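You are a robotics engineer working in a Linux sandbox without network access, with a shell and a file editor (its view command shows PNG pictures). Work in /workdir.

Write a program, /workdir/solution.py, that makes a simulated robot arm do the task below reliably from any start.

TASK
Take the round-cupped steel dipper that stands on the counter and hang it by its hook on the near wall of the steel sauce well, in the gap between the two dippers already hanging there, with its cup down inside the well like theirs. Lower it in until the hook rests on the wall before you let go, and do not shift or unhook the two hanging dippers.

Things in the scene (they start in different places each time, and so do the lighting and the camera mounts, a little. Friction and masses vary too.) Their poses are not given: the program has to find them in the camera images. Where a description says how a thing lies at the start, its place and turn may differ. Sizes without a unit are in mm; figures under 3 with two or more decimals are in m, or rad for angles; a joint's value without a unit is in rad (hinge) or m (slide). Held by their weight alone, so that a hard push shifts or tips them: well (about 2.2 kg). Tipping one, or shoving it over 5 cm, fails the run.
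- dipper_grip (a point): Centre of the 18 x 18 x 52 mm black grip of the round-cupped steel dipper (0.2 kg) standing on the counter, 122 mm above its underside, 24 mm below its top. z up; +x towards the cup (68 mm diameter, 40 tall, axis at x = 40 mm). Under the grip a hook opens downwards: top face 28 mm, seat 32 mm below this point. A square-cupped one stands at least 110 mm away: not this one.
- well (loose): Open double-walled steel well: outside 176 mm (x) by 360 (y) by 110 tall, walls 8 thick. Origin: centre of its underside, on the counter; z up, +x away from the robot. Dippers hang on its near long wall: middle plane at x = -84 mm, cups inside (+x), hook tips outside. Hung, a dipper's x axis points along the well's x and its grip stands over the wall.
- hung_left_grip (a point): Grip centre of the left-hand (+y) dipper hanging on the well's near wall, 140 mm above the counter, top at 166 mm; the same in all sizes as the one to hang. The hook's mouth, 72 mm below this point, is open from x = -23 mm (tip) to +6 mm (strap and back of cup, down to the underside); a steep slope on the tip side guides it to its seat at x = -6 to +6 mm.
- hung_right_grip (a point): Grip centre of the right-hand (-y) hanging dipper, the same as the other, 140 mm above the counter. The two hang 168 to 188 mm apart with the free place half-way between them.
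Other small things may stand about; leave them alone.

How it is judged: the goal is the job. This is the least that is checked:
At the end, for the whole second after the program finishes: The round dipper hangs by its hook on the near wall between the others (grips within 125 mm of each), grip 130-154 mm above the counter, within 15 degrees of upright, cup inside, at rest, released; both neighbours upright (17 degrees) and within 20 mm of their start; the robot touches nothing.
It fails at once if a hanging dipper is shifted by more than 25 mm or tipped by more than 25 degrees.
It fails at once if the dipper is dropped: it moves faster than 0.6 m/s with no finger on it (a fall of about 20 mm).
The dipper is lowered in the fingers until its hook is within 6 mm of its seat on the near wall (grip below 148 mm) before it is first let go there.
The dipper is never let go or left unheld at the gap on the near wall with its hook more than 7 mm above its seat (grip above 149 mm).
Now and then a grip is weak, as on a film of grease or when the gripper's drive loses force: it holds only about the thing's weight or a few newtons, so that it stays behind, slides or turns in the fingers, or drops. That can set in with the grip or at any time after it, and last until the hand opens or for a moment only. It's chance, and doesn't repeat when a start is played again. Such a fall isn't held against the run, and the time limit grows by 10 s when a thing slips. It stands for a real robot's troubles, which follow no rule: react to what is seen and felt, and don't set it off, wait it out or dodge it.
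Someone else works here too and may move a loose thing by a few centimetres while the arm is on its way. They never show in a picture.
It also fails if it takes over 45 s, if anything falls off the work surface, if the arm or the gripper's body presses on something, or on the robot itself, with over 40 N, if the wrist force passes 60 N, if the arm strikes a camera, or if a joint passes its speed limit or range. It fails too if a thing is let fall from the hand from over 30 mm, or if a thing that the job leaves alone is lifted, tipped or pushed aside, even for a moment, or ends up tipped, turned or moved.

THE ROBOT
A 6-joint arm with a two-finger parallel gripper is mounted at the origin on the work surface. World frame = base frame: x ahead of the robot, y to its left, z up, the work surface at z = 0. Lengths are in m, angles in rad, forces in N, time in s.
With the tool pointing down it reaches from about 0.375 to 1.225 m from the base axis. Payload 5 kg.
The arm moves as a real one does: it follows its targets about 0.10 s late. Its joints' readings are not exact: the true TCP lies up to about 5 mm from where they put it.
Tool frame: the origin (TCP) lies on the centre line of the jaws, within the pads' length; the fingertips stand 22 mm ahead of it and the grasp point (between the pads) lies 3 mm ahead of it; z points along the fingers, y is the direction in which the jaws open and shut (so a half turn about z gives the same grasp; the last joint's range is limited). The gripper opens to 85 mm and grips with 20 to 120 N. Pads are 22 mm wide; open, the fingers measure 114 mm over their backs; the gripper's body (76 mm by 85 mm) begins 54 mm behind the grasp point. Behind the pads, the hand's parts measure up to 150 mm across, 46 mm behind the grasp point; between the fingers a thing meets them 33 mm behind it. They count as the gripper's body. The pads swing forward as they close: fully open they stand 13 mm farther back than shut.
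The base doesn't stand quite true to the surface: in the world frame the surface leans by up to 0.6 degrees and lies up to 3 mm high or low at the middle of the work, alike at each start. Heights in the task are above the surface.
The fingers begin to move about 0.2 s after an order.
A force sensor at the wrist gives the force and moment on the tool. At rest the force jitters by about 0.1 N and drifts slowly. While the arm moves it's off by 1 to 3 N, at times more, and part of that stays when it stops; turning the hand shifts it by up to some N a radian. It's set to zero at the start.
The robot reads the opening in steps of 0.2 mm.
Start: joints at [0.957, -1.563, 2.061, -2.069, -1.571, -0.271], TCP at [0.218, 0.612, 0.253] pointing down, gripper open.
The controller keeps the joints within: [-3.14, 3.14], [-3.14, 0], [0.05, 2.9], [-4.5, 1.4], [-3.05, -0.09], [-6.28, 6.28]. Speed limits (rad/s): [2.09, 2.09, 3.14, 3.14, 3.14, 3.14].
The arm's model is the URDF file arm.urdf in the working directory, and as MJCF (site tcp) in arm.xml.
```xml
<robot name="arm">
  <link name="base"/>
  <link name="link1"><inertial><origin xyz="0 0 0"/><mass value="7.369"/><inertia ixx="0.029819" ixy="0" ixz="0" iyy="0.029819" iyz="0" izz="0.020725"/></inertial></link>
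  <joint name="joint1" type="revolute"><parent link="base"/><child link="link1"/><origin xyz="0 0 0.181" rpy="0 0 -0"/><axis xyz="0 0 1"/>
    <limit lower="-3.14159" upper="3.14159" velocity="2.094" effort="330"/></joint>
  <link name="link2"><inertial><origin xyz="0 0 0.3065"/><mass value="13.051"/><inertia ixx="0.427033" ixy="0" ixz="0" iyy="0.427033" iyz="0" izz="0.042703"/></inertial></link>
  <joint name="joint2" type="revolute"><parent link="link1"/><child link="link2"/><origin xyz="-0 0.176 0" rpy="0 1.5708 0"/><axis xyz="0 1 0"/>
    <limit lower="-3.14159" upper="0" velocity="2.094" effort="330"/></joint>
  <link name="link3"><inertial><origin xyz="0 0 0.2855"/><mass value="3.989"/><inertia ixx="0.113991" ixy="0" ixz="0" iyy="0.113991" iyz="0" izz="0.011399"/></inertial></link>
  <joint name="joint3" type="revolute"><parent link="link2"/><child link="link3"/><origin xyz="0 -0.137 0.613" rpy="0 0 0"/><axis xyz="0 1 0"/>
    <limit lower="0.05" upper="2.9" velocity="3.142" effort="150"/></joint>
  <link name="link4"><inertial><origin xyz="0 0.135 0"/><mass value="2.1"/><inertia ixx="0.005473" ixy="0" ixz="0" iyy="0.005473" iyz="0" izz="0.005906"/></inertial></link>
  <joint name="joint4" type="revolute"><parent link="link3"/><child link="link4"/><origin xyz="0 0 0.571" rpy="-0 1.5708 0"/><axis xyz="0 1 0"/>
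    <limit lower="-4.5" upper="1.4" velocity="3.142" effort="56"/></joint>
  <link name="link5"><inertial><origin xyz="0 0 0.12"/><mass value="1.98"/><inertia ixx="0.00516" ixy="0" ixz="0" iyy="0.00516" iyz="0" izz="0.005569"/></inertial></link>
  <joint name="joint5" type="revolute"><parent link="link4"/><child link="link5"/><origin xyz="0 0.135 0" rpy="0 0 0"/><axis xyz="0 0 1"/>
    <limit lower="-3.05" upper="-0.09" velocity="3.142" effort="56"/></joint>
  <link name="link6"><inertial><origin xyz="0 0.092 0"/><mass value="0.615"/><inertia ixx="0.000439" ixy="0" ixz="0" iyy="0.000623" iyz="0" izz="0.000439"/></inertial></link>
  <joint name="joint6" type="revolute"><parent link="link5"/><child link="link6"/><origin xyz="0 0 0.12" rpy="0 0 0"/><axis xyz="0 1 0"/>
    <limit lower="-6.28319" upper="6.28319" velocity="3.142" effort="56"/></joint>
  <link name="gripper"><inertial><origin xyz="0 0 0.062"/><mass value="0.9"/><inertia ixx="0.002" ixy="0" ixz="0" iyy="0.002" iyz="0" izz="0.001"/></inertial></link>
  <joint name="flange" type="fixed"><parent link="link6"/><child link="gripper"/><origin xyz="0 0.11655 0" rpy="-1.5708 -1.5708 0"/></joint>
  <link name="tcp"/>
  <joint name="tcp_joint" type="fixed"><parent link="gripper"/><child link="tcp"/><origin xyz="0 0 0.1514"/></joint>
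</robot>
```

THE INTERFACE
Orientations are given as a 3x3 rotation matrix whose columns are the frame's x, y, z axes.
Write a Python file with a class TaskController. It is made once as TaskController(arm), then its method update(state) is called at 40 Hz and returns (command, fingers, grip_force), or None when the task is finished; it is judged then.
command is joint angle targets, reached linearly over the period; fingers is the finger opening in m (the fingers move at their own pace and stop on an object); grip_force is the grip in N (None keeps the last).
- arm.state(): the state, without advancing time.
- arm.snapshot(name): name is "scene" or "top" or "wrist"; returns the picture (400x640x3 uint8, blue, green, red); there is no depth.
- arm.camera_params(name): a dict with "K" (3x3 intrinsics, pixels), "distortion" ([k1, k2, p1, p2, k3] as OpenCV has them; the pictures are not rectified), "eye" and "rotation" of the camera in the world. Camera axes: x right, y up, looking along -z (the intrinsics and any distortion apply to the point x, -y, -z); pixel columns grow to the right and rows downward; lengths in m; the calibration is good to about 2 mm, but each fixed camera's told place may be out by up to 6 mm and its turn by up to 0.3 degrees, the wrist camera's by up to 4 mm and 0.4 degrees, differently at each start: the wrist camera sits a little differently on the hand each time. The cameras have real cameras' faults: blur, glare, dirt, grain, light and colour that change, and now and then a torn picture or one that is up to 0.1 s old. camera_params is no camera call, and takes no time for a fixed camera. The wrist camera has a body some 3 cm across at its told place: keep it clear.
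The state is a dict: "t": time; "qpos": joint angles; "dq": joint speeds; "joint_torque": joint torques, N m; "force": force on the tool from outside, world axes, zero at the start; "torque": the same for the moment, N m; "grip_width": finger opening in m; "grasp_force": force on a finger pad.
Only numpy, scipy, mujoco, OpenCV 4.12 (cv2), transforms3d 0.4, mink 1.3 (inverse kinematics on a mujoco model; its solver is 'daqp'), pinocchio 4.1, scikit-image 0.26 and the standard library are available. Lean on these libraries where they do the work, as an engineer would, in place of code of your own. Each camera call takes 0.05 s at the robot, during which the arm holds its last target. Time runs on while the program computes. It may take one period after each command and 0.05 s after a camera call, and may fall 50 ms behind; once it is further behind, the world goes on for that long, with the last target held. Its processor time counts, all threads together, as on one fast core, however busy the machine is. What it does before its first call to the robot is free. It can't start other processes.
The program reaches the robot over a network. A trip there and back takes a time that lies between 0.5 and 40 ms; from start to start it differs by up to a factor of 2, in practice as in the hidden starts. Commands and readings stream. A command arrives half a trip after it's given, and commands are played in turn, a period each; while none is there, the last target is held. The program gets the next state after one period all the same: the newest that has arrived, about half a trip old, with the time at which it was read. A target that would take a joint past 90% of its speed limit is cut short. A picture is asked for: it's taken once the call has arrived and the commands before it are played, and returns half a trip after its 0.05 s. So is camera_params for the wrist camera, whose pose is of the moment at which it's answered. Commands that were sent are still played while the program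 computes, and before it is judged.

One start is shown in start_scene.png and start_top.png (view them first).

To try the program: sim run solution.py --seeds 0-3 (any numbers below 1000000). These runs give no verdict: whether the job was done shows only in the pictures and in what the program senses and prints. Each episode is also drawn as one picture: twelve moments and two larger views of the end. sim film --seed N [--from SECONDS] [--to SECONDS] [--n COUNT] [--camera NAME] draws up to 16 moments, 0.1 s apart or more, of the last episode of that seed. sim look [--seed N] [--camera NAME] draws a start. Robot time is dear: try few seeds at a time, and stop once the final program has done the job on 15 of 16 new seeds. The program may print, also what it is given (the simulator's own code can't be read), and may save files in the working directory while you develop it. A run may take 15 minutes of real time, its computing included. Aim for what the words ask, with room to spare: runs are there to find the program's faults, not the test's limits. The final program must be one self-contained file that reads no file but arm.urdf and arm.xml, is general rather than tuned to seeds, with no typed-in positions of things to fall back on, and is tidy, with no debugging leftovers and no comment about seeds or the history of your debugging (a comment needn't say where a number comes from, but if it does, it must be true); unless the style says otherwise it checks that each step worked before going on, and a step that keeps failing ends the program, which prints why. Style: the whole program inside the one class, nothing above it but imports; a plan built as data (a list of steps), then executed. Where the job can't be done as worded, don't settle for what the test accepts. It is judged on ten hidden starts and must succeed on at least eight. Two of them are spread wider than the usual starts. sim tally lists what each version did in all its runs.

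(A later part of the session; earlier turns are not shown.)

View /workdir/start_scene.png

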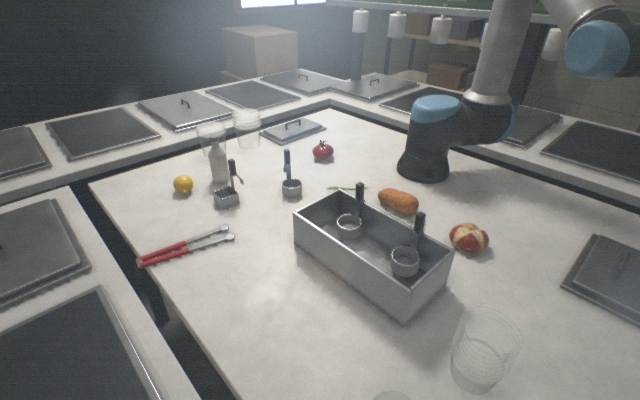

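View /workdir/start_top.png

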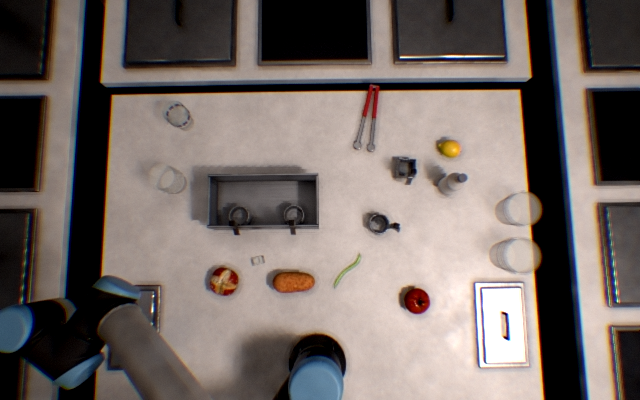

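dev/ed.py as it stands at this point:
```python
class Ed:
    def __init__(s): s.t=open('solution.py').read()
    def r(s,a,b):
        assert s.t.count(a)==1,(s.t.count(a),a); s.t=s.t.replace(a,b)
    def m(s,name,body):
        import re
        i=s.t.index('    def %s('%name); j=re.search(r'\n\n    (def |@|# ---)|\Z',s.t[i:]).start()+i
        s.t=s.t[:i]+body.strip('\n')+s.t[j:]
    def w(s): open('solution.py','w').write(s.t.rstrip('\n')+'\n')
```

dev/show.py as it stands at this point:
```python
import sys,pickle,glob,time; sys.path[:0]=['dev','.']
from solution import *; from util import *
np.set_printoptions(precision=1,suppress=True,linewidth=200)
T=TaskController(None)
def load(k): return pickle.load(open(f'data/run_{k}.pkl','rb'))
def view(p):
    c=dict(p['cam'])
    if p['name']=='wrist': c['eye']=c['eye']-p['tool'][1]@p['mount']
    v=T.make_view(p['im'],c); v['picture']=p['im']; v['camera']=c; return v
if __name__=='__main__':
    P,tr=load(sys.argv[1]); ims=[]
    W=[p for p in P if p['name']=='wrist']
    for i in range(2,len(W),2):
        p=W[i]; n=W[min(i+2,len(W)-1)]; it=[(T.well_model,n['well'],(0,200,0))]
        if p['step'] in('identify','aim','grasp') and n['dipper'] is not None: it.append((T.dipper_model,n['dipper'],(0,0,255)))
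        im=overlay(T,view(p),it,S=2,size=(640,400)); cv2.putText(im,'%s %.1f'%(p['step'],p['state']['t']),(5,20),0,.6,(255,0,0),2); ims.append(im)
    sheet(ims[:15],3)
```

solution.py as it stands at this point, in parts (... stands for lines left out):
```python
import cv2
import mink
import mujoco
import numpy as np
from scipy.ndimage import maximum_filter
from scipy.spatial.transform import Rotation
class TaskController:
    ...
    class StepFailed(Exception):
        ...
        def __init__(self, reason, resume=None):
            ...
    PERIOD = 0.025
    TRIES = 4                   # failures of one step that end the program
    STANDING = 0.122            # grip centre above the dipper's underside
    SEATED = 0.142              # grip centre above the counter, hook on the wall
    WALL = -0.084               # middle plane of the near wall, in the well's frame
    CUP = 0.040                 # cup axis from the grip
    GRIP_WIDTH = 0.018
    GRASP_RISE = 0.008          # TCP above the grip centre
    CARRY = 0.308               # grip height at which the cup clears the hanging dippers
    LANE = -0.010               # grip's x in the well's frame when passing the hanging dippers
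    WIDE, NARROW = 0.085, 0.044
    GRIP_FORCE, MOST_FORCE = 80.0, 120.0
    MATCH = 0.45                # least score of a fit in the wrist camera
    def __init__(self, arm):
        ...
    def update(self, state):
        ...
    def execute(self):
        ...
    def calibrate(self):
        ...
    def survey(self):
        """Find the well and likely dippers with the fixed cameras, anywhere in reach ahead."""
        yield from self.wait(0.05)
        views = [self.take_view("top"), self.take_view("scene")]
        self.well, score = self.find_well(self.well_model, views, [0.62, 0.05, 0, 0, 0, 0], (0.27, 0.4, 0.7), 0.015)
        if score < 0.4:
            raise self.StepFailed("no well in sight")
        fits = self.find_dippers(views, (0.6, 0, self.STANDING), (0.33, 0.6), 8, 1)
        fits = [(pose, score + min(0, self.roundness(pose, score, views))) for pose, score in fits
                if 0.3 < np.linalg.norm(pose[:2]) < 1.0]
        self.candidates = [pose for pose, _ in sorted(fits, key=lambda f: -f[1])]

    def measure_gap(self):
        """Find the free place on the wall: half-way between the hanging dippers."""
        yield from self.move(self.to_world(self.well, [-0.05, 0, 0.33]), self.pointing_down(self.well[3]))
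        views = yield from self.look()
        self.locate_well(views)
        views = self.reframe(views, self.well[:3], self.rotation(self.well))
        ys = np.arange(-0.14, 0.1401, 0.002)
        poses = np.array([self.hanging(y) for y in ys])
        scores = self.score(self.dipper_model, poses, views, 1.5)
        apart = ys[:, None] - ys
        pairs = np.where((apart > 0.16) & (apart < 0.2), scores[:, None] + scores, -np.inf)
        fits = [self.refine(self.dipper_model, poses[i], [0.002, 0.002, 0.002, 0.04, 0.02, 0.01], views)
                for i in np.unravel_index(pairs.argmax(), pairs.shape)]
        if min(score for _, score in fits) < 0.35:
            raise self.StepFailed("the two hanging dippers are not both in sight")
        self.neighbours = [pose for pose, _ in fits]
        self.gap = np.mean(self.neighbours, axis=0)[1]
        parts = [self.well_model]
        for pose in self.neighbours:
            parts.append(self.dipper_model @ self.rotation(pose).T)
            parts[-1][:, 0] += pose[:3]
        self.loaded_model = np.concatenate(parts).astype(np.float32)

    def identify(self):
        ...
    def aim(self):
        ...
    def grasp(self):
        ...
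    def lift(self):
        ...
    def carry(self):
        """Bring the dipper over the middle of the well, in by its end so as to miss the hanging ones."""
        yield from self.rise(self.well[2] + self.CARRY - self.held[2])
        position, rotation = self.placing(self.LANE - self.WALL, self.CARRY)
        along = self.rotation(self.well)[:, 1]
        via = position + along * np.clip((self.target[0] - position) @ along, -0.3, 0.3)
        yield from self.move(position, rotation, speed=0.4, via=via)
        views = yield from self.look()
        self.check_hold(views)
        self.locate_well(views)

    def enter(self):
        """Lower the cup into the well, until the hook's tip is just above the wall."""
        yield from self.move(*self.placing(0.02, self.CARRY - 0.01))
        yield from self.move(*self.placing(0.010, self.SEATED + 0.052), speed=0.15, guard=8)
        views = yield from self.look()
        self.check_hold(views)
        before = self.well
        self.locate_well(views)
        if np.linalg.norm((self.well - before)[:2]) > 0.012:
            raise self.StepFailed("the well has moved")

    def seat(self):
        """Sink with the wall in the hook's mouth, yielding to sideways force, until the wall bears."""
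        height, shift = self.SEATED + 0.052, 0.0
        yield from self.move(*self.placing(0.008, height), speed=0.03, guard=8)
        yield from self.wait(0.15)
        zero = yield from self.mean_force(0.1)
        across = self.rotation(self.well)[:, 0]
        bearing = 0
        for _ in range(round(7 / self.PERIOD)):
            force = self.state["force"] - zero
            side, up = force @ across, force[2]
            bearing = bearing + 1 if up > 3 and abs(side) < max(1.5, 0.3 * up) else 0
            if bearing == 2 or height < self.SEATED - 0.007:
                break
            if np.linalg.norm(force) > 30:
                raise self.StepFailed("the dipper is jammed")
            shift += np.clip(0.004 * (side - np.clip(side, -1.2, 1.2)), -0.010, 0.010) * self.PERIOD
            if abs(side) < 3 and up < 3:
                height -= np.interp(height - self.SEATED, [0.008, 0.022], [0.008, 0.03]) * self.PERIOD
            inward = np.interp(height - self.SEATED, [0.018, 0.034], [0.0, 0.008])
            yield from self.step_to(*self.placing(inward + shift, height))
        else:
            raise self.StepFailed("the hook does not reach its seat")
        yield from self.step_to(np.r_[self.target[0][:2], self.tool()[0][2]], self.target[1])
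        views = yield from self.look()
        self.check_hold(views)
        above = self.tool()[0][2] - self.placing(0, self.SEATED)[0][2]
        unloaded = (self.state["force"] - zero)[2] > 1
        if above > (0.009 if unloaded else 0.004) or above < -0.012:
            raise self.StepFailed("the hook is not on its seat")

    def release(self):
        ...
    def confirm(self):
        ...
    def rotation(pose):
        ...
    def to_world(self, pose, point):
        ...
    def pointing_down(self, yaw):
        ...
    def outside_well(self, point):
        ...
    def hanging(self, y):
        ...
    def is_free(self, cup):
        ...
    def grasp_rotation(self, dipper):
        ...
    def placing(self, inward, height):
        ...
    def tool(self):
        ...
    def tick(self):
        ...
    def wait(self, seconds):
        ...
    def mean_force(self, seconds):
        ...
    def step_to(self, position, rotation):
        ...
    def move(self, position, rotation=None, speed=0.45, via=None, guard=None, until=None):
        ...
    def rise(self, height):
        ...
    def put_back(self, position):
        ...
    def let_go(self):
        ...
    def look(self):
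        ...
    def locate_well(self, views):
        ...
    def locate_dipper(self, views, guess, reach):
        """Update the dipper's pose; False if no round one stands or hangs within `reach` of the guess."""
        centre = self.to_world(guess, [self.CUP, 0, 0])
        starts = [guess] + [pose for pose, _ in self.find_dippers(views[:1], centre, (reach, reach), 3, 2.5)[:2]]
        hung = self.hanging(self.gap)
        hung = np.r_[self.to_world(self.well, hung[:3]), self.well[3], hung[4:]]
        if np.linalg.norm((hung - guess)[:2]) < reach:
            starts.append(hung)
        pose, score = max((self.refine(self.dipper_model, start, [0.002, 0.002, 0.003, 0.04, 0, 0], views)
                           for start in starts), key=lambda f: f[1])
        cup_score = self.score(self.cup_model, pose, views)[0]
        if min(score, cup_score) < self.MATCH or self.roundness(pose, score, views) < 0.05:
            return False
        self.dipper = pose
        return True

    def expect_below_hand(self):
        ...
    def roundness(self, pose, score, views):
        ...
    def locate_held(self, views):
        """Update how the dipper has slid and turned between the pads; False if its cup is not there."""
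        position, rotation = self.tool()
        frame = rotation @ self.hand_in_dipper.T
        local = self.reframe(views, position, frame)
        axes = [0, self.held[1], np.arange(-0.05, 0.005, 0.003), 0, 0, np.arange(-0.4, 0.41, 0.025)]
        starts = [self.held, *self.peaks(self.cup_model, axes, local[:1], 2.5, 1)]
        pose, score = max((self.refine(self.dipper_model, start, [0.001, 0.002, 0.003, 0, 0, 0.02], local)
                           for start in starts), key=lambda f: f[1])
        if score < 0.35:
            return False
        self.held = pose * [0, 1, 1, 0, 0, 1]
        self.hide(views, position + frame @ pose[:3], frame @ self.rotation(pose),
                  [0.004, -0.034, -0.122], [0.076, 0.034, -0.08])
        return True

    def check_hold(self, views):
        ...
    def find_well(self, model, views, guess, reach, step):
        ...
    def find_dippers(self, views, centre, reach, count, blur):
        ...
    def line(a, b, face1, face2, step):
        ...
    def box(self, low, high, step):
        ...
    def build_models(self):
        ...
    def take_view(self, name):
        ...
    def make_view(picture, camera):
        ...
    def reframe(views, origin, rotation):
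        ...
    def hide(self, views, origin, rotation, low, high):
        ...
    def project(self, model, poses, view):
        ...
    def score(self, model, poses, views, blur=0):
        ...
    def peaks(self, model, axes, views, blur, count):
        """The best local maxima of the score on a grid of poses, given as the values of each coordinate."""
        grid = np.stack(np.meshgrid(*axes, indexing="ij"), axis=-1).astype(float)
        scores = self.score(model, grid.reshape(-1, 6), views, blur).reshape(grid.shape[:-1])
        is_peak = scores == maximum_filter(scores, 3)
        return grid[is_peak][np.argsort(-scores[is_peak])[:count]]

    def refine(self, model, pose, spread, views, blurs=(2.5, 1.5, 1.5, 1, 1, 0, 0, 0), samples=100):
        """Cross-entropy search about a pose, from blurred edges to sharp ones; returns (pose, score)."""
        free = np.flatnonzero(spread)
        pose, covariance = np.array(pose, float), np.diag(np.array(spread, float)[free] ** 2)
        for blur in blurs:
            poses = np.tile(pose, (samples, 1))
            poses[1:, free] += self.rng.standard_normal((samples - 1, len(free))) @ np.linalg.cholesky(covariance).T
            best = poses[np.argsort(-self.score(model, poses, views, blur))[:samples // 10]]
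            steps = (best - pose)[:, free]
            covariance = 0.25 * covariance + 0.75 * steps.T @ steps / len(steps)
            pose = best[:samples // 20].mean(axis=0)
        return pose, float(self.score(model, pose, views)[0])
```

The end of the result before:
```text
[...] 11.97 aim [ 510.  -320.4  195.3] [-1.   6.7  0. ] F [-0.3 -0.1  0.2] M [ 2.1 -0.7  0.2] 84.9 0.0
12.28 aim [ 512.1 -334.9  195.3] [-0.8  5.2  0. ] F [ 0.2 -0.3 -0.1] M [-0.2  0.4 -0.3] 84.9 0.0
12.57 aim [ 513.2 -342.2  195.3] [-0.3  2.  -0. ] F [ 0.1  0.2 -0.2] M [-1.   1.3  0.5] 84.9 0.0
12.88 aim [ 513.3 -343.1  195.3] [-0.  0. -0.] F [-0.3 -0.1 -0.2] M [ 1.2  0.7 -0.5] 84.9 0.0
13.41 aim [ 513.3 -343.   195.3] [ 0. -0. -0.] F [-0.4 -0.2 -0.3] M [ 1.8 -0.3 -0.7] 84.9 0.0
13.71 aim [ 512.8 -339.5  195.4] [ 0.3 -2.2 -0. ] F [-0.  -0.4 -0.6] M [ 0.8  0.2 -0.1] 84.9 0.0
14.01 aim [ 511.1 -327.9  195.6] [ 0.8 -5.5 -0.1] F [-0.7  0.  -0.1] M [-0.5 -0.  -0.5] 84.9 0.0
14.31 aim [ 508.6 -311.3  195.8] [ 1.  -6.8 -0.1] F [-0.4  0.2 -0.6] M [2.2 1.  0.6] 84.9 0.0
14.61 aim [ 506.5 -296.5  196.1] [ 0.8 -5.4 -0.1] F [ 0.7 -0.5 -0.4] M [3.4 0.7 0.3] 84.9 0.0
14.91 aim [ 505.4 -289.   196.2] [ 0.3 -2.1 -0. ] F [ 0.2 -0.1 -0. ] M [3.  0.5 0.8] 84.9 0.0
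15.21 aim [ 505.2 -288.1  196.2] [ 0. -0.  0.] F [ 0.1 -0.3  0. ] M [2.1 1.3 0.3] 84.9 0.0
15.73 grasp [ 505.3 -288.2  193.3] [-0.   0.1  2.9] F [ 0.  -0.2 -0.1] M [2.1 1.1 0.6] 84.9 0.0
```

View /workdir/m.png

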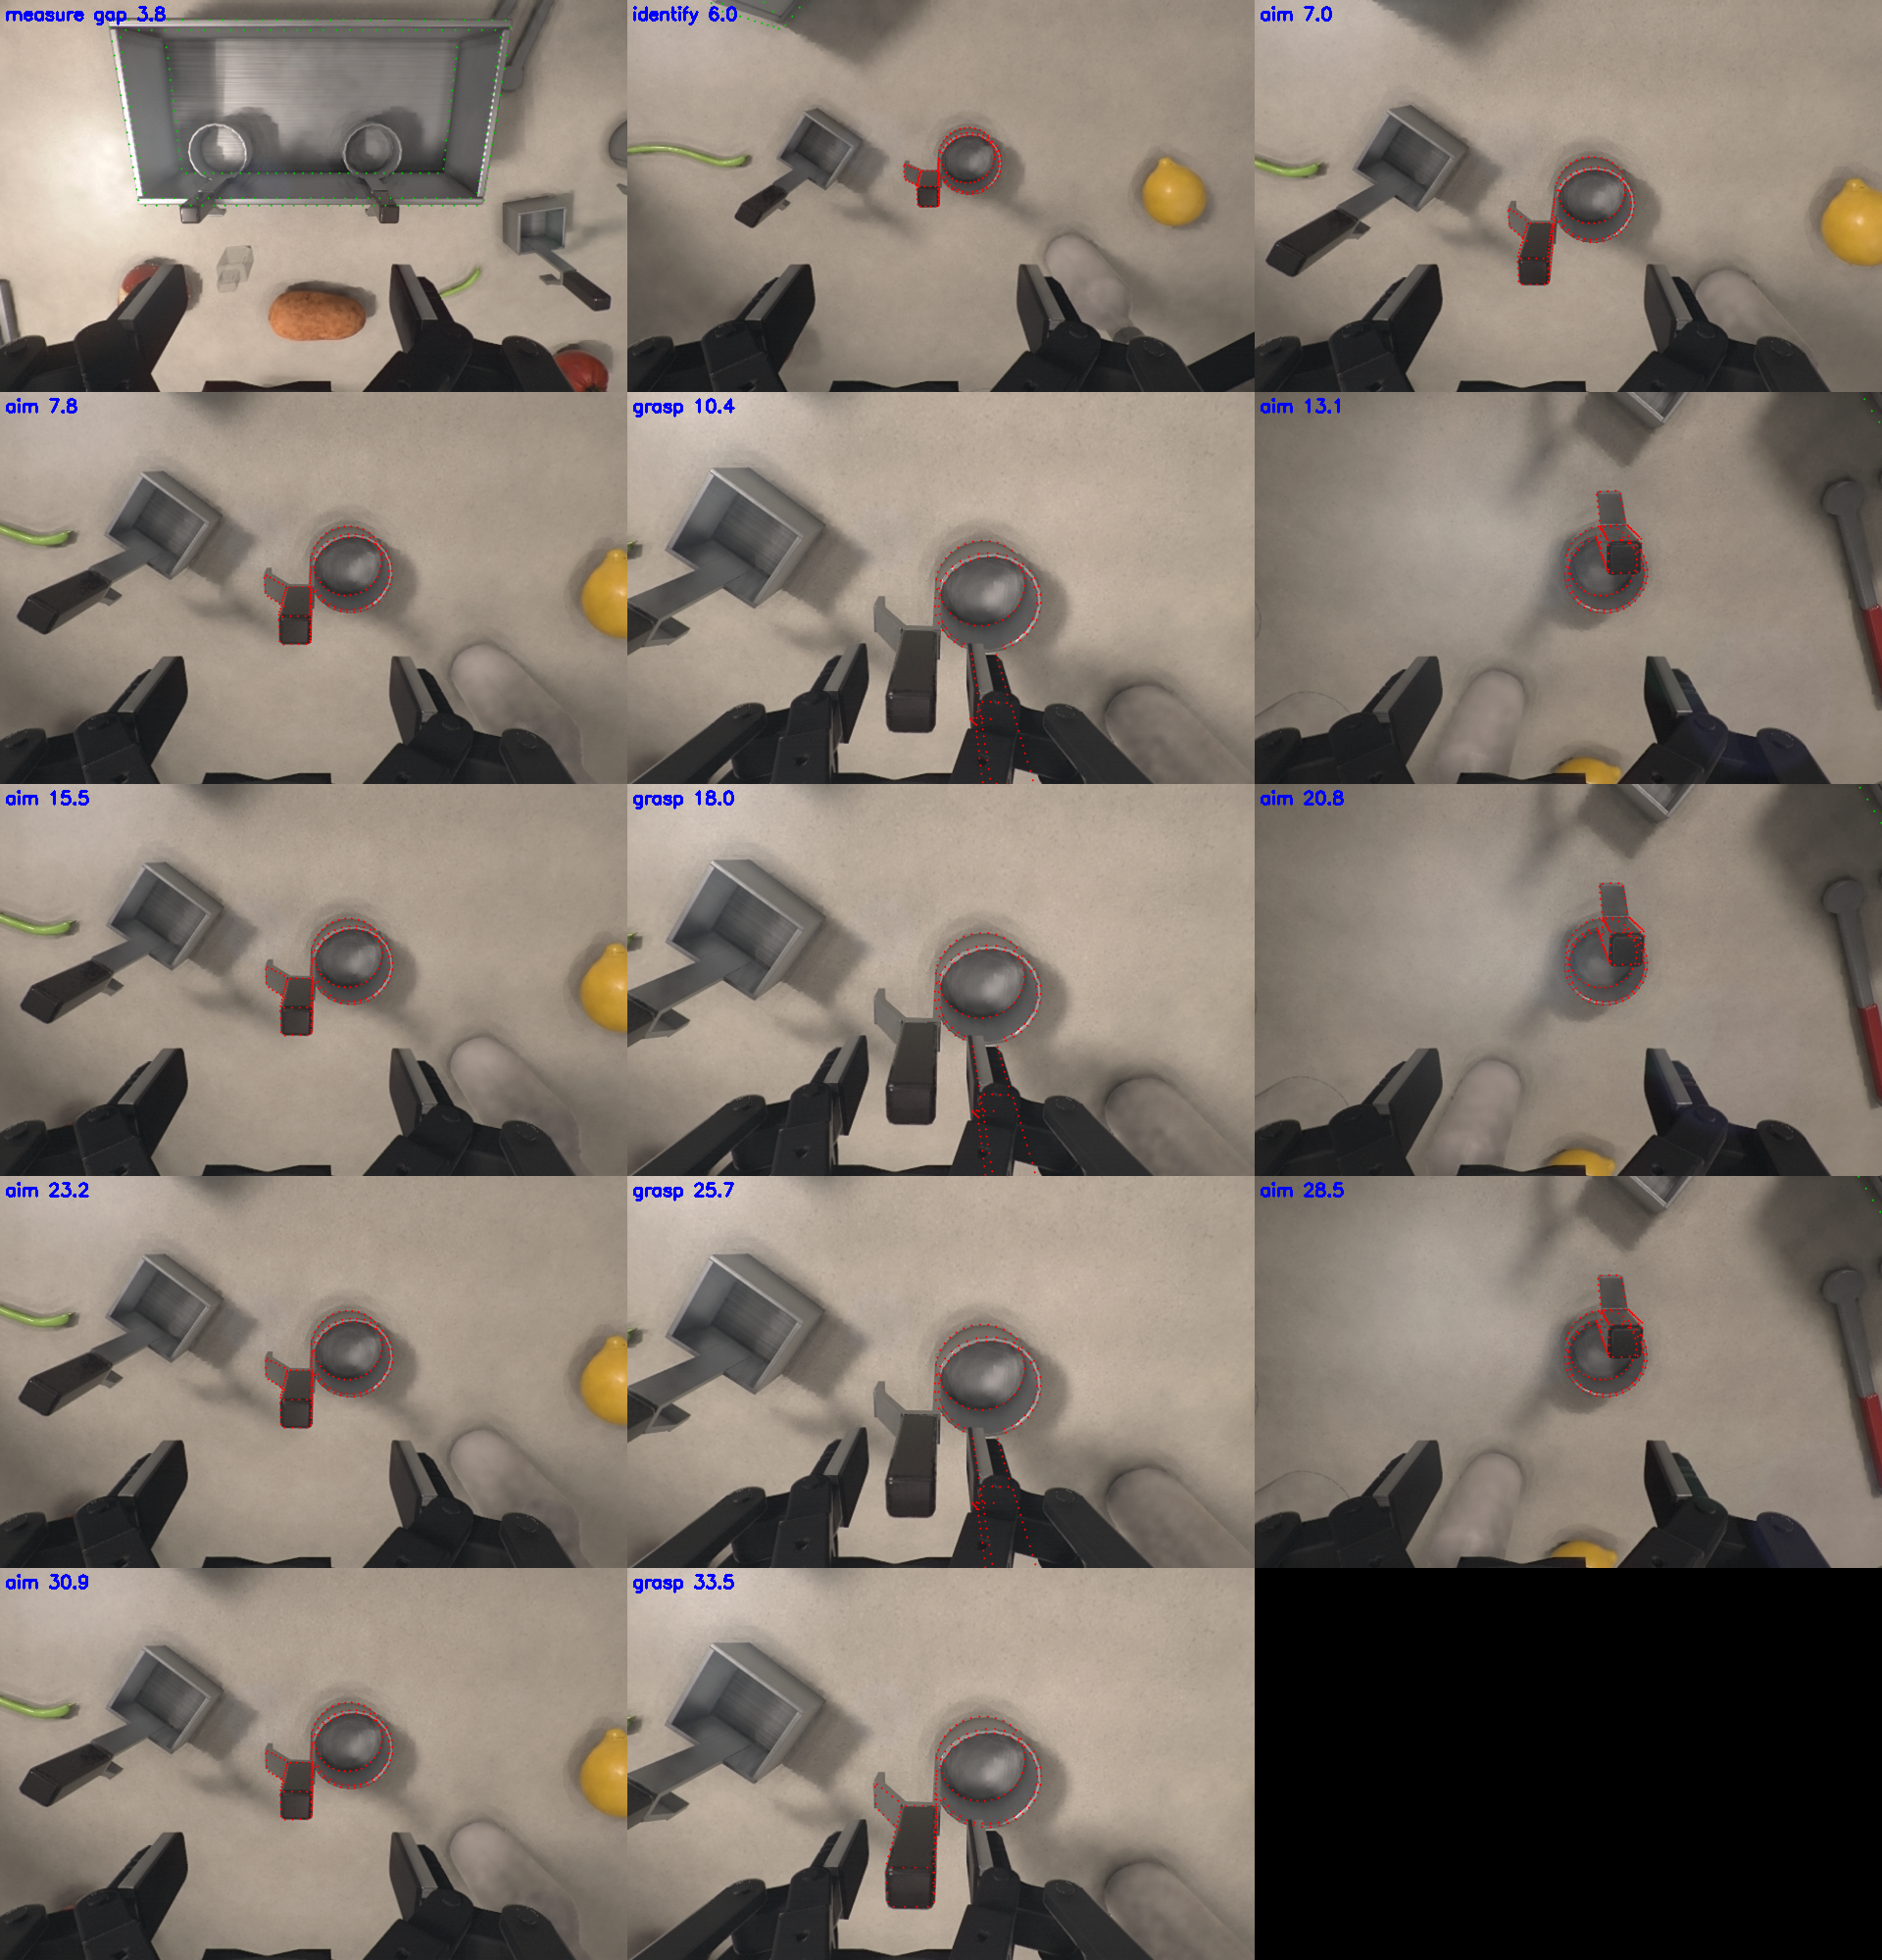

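```bash
cd /workdir; cat > dev/e4.py <<'E'
from ed import Ed
e=Ed()
e.r('''"fields": {0: field}, "seen": np.ones_like(grey)}''','''"fields": {0: field}, "seen": np.ones_like(grey), "unseen_weight": 0.1}''')
e.r('''            total = total + (match * facing * seen).sum(1) / ((length * facing * (0.1 + 0.9 * seen)).sum(1) + 1e-6)
''','''            weight = length * facing * np.maximum(seen, view["unseen_weight"])
            total = total + (match * facing * seen).sum(axis=1) / (weight.sum(axis=1) + 1e-6)
''')
e.r('''        centre = self.to_world(guess, [self.CUP, 0, 0])
''','''        views = [dict(view, unseen_weight=1.0) for view in views]   # no gain from hiding behind a finger
        centre = self.to_world(guess, [self.CUP, 0, 0])
''')
e.m('look','''
    def look(self):
        """Let the arm settle and take two wrist views, with what the hand hides masked out."""
        yield from self.wait(0.3)
        views = [self.take_view("wrist") for _ in range(2)]
        half = self.state["grip_width"] / 2
        tip = 0.023 - 0.013 * (2 * half / self.WIDE) ** 2
        for side in (-1, 1):
            self.hide(views, *self.tool(), [-0.012, side * (half - 0.001), -0.04], [0.012, side * (half + 0.012), tip])
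            self.hide(views, *self.tool(), [-0.02, side * 0.01, -0.07], [0.02, side * (half + 0.03), tip - 0.042])
        return views
''')
e.w()
E
PYTHONPATH=dev python3 dev/e4.py; cat > dev/replay.py <<'E'
import sys; sys.path[:0]=['dev','.']
from show import *
def drive(g):
    try:
        while True: next(g)
    except StopIteration as e: return e.value
def setup(T,W,i):
    p=W[i]; T.state=p['state']; T.mount_error=p['mount']; it=iter(W[i:i+2])
    T.take_view=lambda n:view(next(it)); T.move=lambda *a,**k:iter(()); T.carrying=False
    T.well=p['well']; T.held=p['held']; T.hand_in_dipper=p['hid']; T.dipper=p['dipper']
def runs():
    for f in sorted(glob.glob('data/run_*')):
        P,tr=pickle.load(open(f,'rb')); W=[p for p in P if p['name']=='wrist']
        T=TaskController(None); yield f[9:15],T,W
if __name__=='__main__':
  for k,T,W in runs():
    out=k
    for i in range(2,len(W),2):
        st=W[i]['step']; setup(T,W,i)
        if st=='measure gap': drive(T.measure_gap()); w0=T.well
        elif st in('carry','enter'):
            v=drive(T.look()); T.locate_held(v); 
            if len(sys.argv)>1: T.well=np.r_[T.well[:2],w0[2],T.well[3:]]
            T.locate_well(v)
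            d=(T.to_world(T.well,[-.084,T.gap,.11])-T.to_world(w0,[-.084,T.gap,.11]))@T.rotation(w0)
            out+=' | %s %s %.2f h%s'%(st[0],np.r_[d,T.well[3]-w0[3]]*1e3,T.score(T.loaded_model,T.well,v)[0],T.held[[2,5]]*1e3)
        elif st=='grasp':
            v=drive(T.look()); ok=T.locate_dipper(v,W[i]['dipper'],.04); out+=' | g%d %.1f'%(ok,np.linalg.norm((T.dipper-W[i]['dipper'])[:2])*1e3)
    print(out)
E
OMP_NUM_THREADS=1 python3 dev/replay.py; python3 dev/show.py 0.3793
```

View /workdir/m.png

```text
0.3558 | g1 2.4 | c [0.9 1.2 1.7 2.2] 0.64 h[-6.5 11. ] | e [ 1.7  1.9 -0.1  9.5] 0.47 h[-8.1  9.1]
0.3666 | g1 0.5 | c [ 0.1 -2.   0.8  0.3] 0.59 h[-5.2 -4.8] | e [ 0.3 -1.6 -1.  -3. ] 0.54 h[-5.4 -4.7]
0.3672 | g1 0.2 | g1 0.7 | g1 0.3 | g1 0.2
0.3688 | g1 0.3 | c [1.1 0.8 0.7 1.7] 0.65 h[-4.6  4.1] | e [ 0.5  0.8 -1.2  1.4] 0.63 h[ -0.7 -17.6]
0.3708 | g1 2.1 | c [ 1.6  0.7  2.  -1.3] 0.70 h[ -6.9 -17.9] | e [ 0.8  0.7 -0.4 -4.8] 0.65 h[ -6.3 -12.4]
0.3710 | g1 0.5 | c [ 1.1  0.5  0.4 -1.4] 0.73 h[-6.9  4.5] | e [ 1.6  0.6 -1.8 -4. ] 0.70 h[-8.   1.3]
0.3715 | g1 1.6 | c [ 2.3 -0.9  1.8  3.4] 0.67 h[-9.5  4. ] | e [ 1.9 -0.7  0.6  1.9] 0.69 h[-10.6  -0.8]
0.3747 | g1 0.7 | g1 1.0 | c [-0.7  1.2 -3.6  4.7] 0.70 h[-8.3  0.3] | e [ 0.2  0.3 -3.5 -4. ] 0.59 h[-6.9  3.3]
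0.3793 | g1 0.8 | c [-0.1 -1.5  1.6  0.3] 0.68 h[-6.7 -7. ] | e [-0.  -0.8 -2.  -3.6] 0.49 h[-5.5 -7. ] | c [ 0.9 -1.6  1.1  1.1] 0.68 h[-6.6 -7.8] | e [  6.8  -1.7 -10.4  -0.8] 0.57 h[-5.5 -7.9]
0.3822 | g1 0.8 | c [ 1.5 -1.1  1.3 -1.3] 0.68 h[-12.6 -15.7] | e [ 0.8 -0.2 -0.5 -1.8] 0.63 h[-12.8 -14.5]
0.3856 | g1 0.7 | g1 0.5 | g1 1.0 | g1 0.2
0.3876 | g1 0.8 | c [-0.2 -1.7  1.1 -3.6] 0.63 h[-4.4  0.9] | e [-0.1 -1.6 -0.9 -5.7] 0.61 h[-4.8 -3.9]
0.3976 | g1 0.9 | c [-0.5 -0.8  2.3 -5.7] 0.63 h[-3.9 -3.1] | e [ 0.4 -1.3 -0.5  6.8] 0.51 h[-4.3 -4.3]
```

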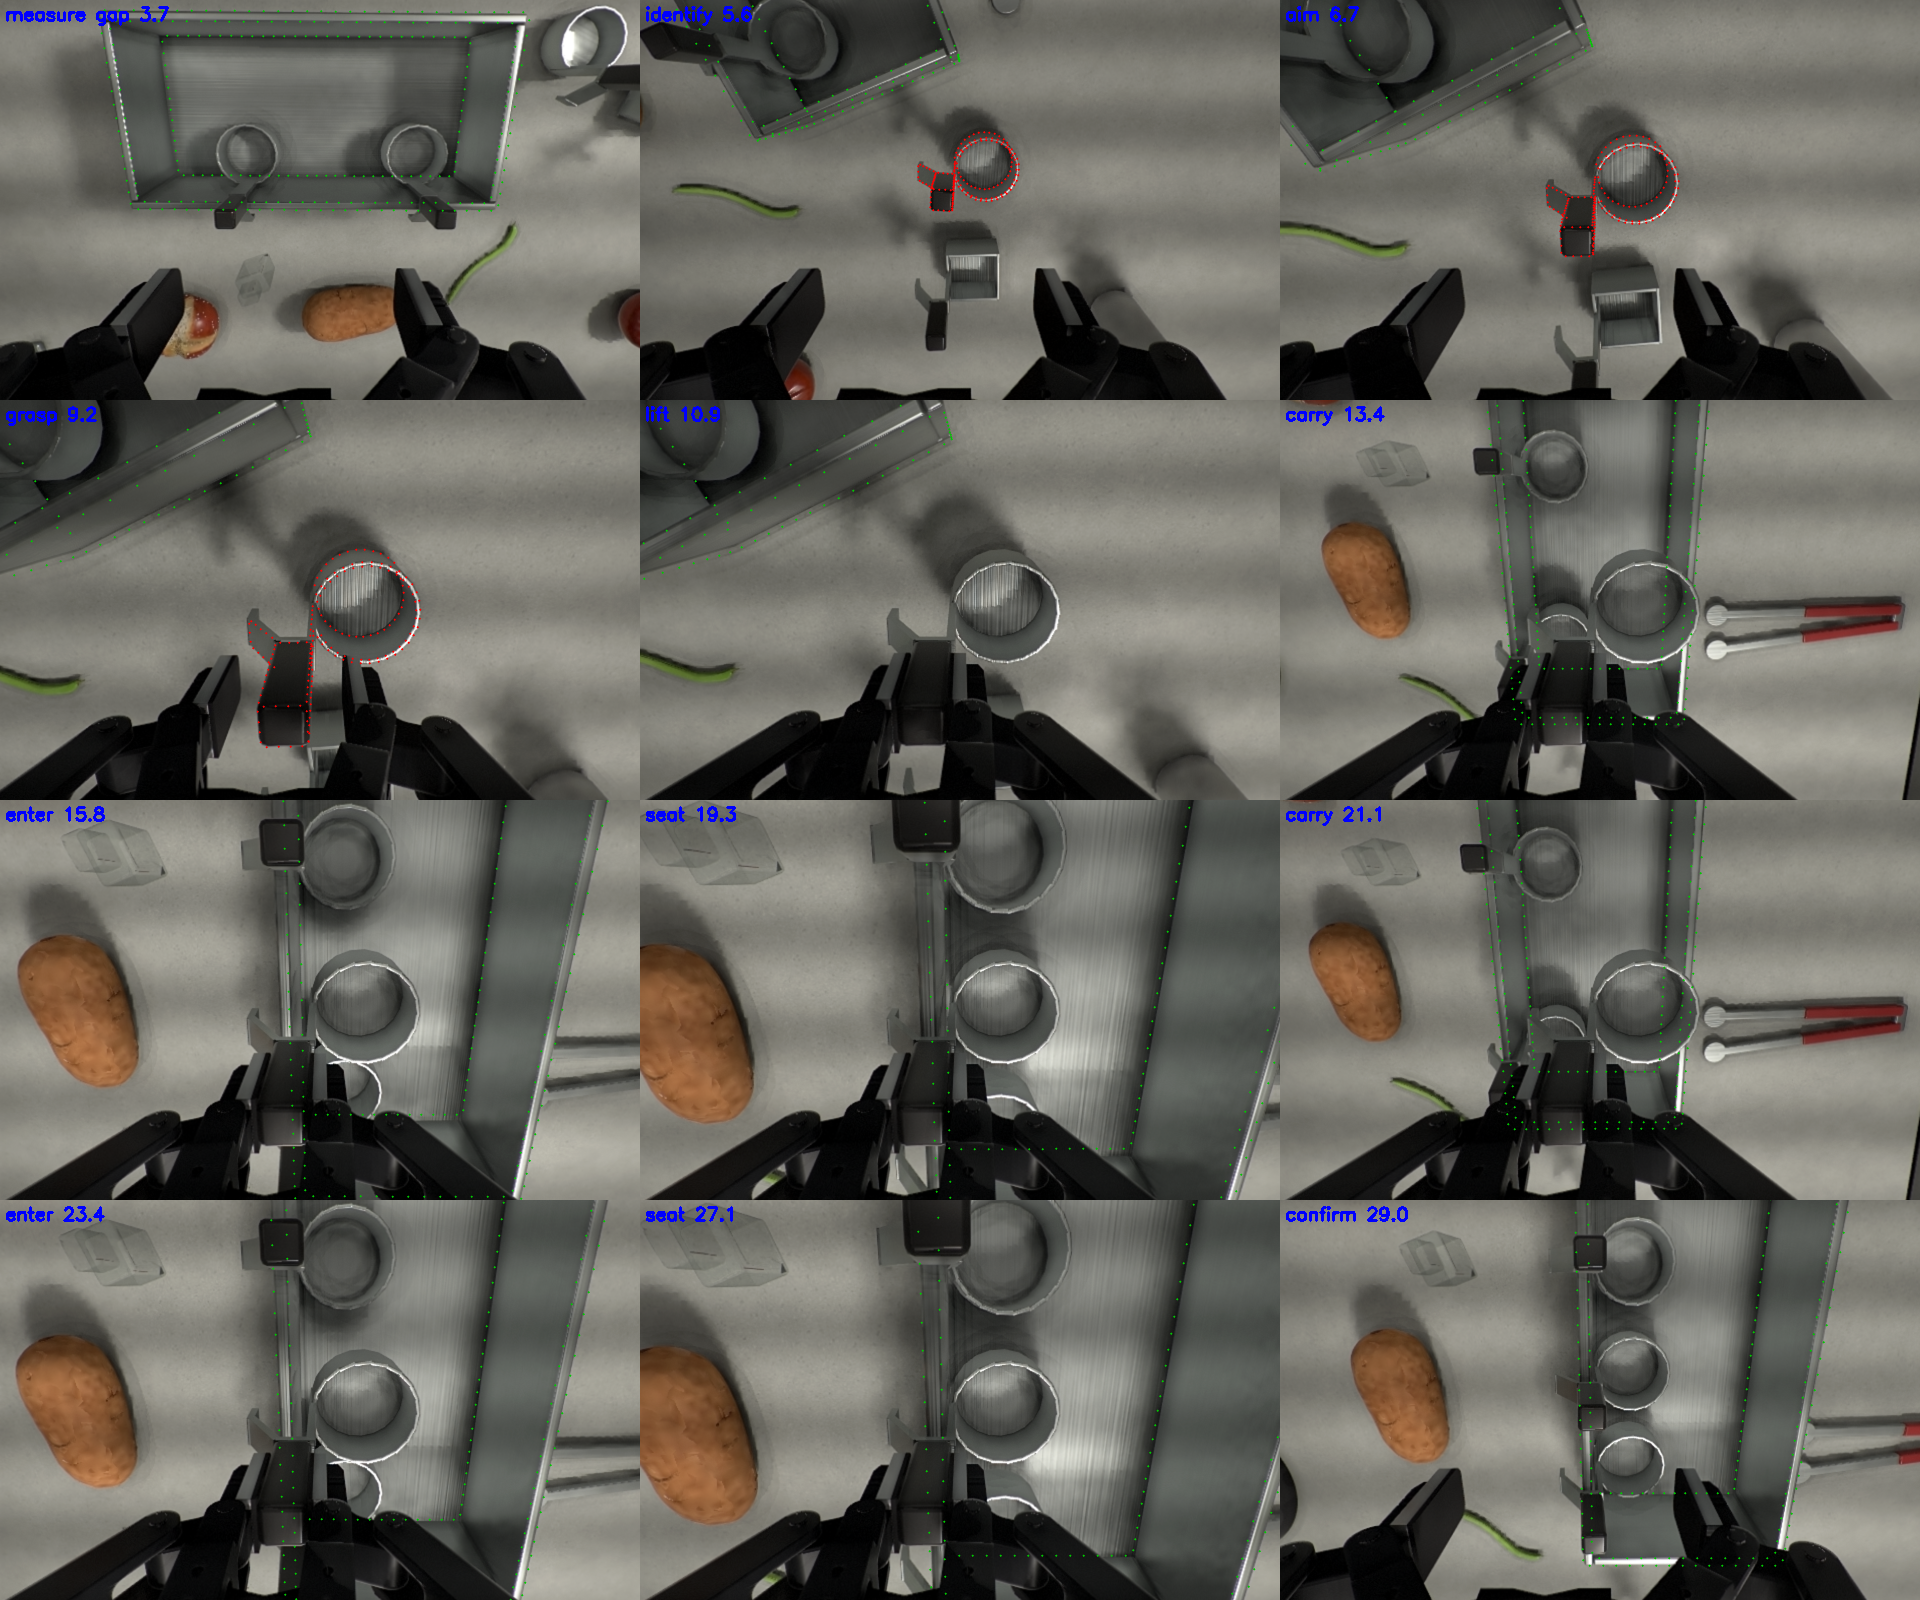

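```bash
cd /workdir; cat > dev/e5.py <<'E'
from ed import Ed
e=Ed()
e.m('locate_well','''
    def fit_well(self, views, height_spread=0.0):
        """The well's pose, within a few cm of the last; the hanging dippers, once measured, pin its y."""
        model = self.loaded_model
        wider, _ = self.find_well(views[:1], self.well, (0.064, 0.064, 0.24), 0.008, height_spread)
        line = wider + np.outer(np.arange(-0.1, 0.1, 0.002), np.r_[self.rotation(wider)[:, 1], 0, 0, 0])
        starts = [self.well, wider, line[self.score(model, line, views, 2.5).argmax()]]
        pose, score = self.best_fit(model, starts, [0.003, 0.003, height_spread, 0.01, 0, 0], views)
        if score < 0.3:
            raise self.StepFailed("the well is not in sight")
        return pose
''')
e.m('find_well','''
    def find_well(self, views, guess, reach, step, height_spread):
        """Best fit of the bare well within `reach` (x, y, yaw) of the guess, as (pose, score)."""
        xs, ys, yaws = (centre + np.arange(-r, r + 1e-6, s) for centre, r, s
                        in zip(np.array(guess)[[0, 1, 3]], reach, (step, step, 5 * step)))
        starts = self.peaks(self.well_model[::4], [xs, ys, guess[2], yaws, 0, 0], views, 3, 3)
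        return self.best_fit(self.well_model, starts, [0.005, 0.005, height_spread, 0.03, 0, 0], views)
''')
e.r("self.find_well(self.well_model, views, [0.62, 0.05, 0, 0, 0, 0], (0.27, 0.4, 0.7), 0.015)","self.find_well(views, [0.62, 0.05, 0, 0, 0, 0], (0.27, 0.4, 0.7), 0.015, 0.0)")
e.r('''        self.locate_well(views)
        views = self.reframe''','''        self.well = self.fit_well(views, height_spread=0.003)
        views = self.reframe''')
e.r('''        before = self.well
        self.locate_well(views)
        if np.linalg.norm((self.well - before)[:2]) > 0.012:
''','''        before, self.well = self.well, self.fit_well(views)
        if np.linalg.norm((self.well - before)[:2]) > 0.008:
''')
e.r('''            raise self.StepFailed("the well has moved")
''','''            raise self.StepFailed("the well has moved")
        self.well = before  # measured from higher up, where more of it shows
''')
e.r("        self.locate_well(views)\n","        self.well = self.fit_well(views)\n")
e.r('''        pose, score = max((self.refine(self.dipper_model, start, [0.002, 0.002, 0.003, 0.04, 0, 0], views)
                           for start in starts), key=lambda f: f[1])
''','''        pose, score = self.best_fit(self.dipper_model, starts, [0.002, 0.002, 0.003, 0.04, 0, 0], views)
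''')
e.r('''        pose, score = max((self.refine(self.dipper_model, start, [0.001, 0.002, 0.003, 0, 0, 0.02], local)
                           for start in starts), key=lambda f: f[1])
''','''        pose, score = self.best_fit(self.dipper_model, starts, [0.001, 0.002, 0.003, 0, 0, 0.02], local)
''')
e.r('''    def refine(''','''    def best_fit(self, model, starts, spread, views):
        return max((self.refine(model, start, spread, views) for start in starts), key=lambda fit: fit[1])

    def refine(''')
e.r('''            if abs(side) < 3 and up < 3:
                height -= np.interp(height - self.SEATED, [0.008, 0.022], [0.008, 0.03]) * self.PERIOD
''','''            if up > 6:
                height += 0.008 * self.PERIOD
            elif abs(side) < 3 and up < 3:
                height -= np.interp(height - self.SEATED, [0.008, 0.022], [0.008, 0.03]) * self.PERIOD
''')
e.w()
E
PYTHONPATH=dev python3 dev/e5.py
sed -i 's/T.locate_well(v)/T.well=T.fit_well(v)/; s/if len(sys.argv)>1: //' dev/replay.py; OMP_NUM_THREADS=1 python3 dev/replay.py
cat > dev/fault.py <<'E'

_Logged = TaskController
class TaskController(_Logged):
    """Fault injection without real drops: MODE picks the recovery path to exercise."""
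    done=False; t0=None
    def update(s,st):
        if MODE=='weak' and not s.done and s.cur=='lift':
            if s.target[0][2]>0.22: st=dict(st,grasp_force=10.); s.done=True
        return super().update(st)
    def fake_fall(s):
        s.done=True; s.expect_below_hand(); yield from s.let_go()
        raise s.StepFailed('injected: left the fingers','identify')
    def seat(s):
        yield from super().seat()
        if MODE=='hook' and not s.done: yield from s.fake_fall()
    def enter(s):
        if MODE=='floor' and not s.done:
            p,R=s.placing(0.07,0.124); R=Rotation.from_euler('z',.5).as_matrix()@R
            yield from s.move(np.r_[p[:2],s.target[0][2]],R)
            yield from s.put_back(p); yield from s.fake_fall()
        yield from super().enter()
E
cat > dev/fault.sh <<'E'
cd /workdir; (cat solution.py dev/wrap.py; echo "MODE='$1'"; cat dev/fault.py) > dev/faulted.py; sim run dev/faulted.py --seeds $2
E
sh dev/fault.sh weak 9; sh dev/fault.sh hook 10; sh dev/fault.sh floor 12
```

```text
0.3558 | g1 2.2 | c [ 0.9  1.5 -0.   3.5] 0.63 h[-6.5 10.2] | e [ 1.7  1.2 -0.  11.5] 0.53 h[-8.1  9.7]
0.3666 | g1 0.5 | c [ 0.1 -2.2 -0.  -0.4] 0.58 h[-5.2 -5.6] | e [-0.2 -3.7  0.  -1.7] 0.51 h[-5.5 -4.6]
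0.3672 | g1 0.2 | g1 0.7 | g1 0.3 | g1 0.3
0.3688 | g1 0.3 | c [ 1.1  0.8 -0.   0. ] 0.63 h[-4.4 -0.4] | e [ 0.2  0.8 -0.  -2.2] 0.58 h[ -0.7 -17. ]
0.3708 | g1 2.1 | c [ 1.7  0.3 -0.  -2.3] 0.66 h[ -6.8 -18.3] | e [ 0.7  0.6 -0.  -5.6] 0.62 h[ -6.4 -12. ]
0.3710 | g1 0.5 | c [ 1.2  0.4  0.  -0.6] 0.73 h[-6.8  4.7] | e [0.4 0.3 0.  4. ] 0.66 h[-8.  2.]
0.3715 | g1 1.5 | c [ 2.4 -1.1  0.  -0.1] 0.67 h[-9.3  4.3] | e [ 2.3 -0.7 -0.   0.5] 0.66 h[-11.6  -2.3]
0.3747 | g1 0.8 | g1 1.0 | c [-0.1  0.7  0.   5. ] 0.62 h[-8.3  0.9] | e [-1.6  0.2 -0.  24.1] 0.47 h[-6.7  3.4]
0.3793 | g1 0.7 | c [-0.3 -1.2  0.  -2.6] 0.66 h[-6.7 -7.1] | e [-0.3 -0.7  0.  -9.6] 0.49 h[-5.4 -7.5] | c [ 0.7 -1.3 -0.  -1.7] 0.67 h[-6.6 -7.8] | e [ 0.5 -0.8  0.  -9.8] 0.48 h[-5.4 -7.8]
0.3822 | g1 0.7 | c [ 1.3 -1.1  0.  -1.3] 0.66 h[-12.7 -15.4] | e [ 0.4 -0.3  0.  -2.2] 0.61 h[-12.9 -15.2]
0.3856 | g1 0.5 | g1 0.4 | g1 1.0 | g1 0.2
0.3876 | g1 0.7 | c [-0.3 -1.4  0.  -6.2] 0.61 h[-4.6  1.4] | e [-0.4 -1.2  0.  -4.7] 0.55 h[-4.8 -3.5]
0.3976 | g1 0.8 | c [-0.6 -1.5  0.  -7.2] 0.59 h[-4.  -4.5] | e [ 0.9 -1.5 -0.  -3. ] 0.51 h[-4.3 -3.9]
seed 9: ran (33.87 s, 2.24 s of it while the program computed)
  peaks (forces smoothed over 0.04 s; joint_speed as a share of its limit): {'wrist_N': 6.46, 'joint_speed': 0.53}; upsets: ['dipper was moved 22 mm at 6.7 s']
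  printed:
    15.4 s: lift failed: the grip gave
    32.4 s: the dipper hangs in the gap.
    0.1 calibrate (1.30); 0.2 survey (0.83); 3.8 measure gap (0.78); 6.0 identify (0.90); 7.8 aim (0.86); 11.3 grasp [17.1 78.4 -7.9](0.77); 16.4 aim (0.88); 19.9 grasp [17.1 78.4 -7.6](0.77); 21.7 lift [ 0.9 -5.7  0.1](0.88); 24.0 carry (0.87); 26.4 enter (0.88); 30.5 seat [-0.9  0.   0.5 -6.5  2.9](0.84); 31.8 release ; 32.4 confirm (0.77)
    pad force min 0.0
    log 0.3856
seed 9 drawn, picture: /workdir/pics/film_28_9.png
1 run
seed 10: ran (45.51 s, 2.82 s of it while the program computed)
  peaks (forces smoothed over 0.04 s; joint_speed as a share of its limit): {'wrist_N': 7.27, 'joint_speed': 0.68}
  printed:
    22.5 s: seat failed: injected: left the fingers
    28.7 s: grasp failed: the jaws did not close firmly on the grip
    44.0 s: the dipper hangs in the gap.
    0.1 calibrate (1.32); 0.2 survey (0.69); 4.0 measure gap (0.85); 5.8 identify (0.81); 6.8 aim (0.75); 10.3 grasp [17.1 78.2 -9.5](0.60); 12.1 lift [-1.9 -6.3 10.4](0.74); 15.3 carry (0.82); 17.7 enter (0.80); 23.6 identify (0.71); 24.6 aim (0.69); 29.7 aim (0.68); 33.2 grasp [16.9 78.9 -7.7](0.63); 34.9 lift [  0.4 -12.    7.8](0.75); 35.6 carry (0.83); 38.0 enter (0.83); 42.1 seat [ -0.4   0.1   0.2 -11.6   9.1](0.77); 43.4 release ; 44.0 confirm (0.78)
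    pad force min 0.0
    log 0.3672
seed 10 drawn, picture: /workdir/pics/film_29_10.png
1 run
seed 12: ran (36.23 s, 2.56 s of it while the program computed)
  peaks (forces smoothed over 0.04 s; joint_speed as a share of its limit): {'wrist_N': 20.41, 'joint_speed': 0.7}
  printed:
    18.3 s: enter failed: injected: left the fingers
    34.8 s: the dipper hangs in the gap.
    0.1 calibrate (1.34); 0.2 survey (0.74); 3.7 measure gap (0.91); 5.7 identify (0.95); 6.7 aim (0.92); 10.2 grasp [17.1 78.4 -8.4](0.72); 12.0 lift [ 1.6 -6.3 -8.4](0.85); 13.5 carry (0.92); 19.5 identify (0.93); 20.5 aim (0.89); 24.0 grasp [17.1 78.5 -7.9](0.70); 25.6 lift [ 1.4 -6.9 -8.5](0.87); 26.6 carry (0.91); 28.9 enter (0.90); 32.8 seat [  1.7   0.1   1.6  -6.5 -10.7](0.84); 34.1 release ; 34.8 confirm (0.90)
    pad force min 0.0
    log 0.3793
seed 12 drawn, picture: /workdir/pics/film_30_12.png
1 run
```

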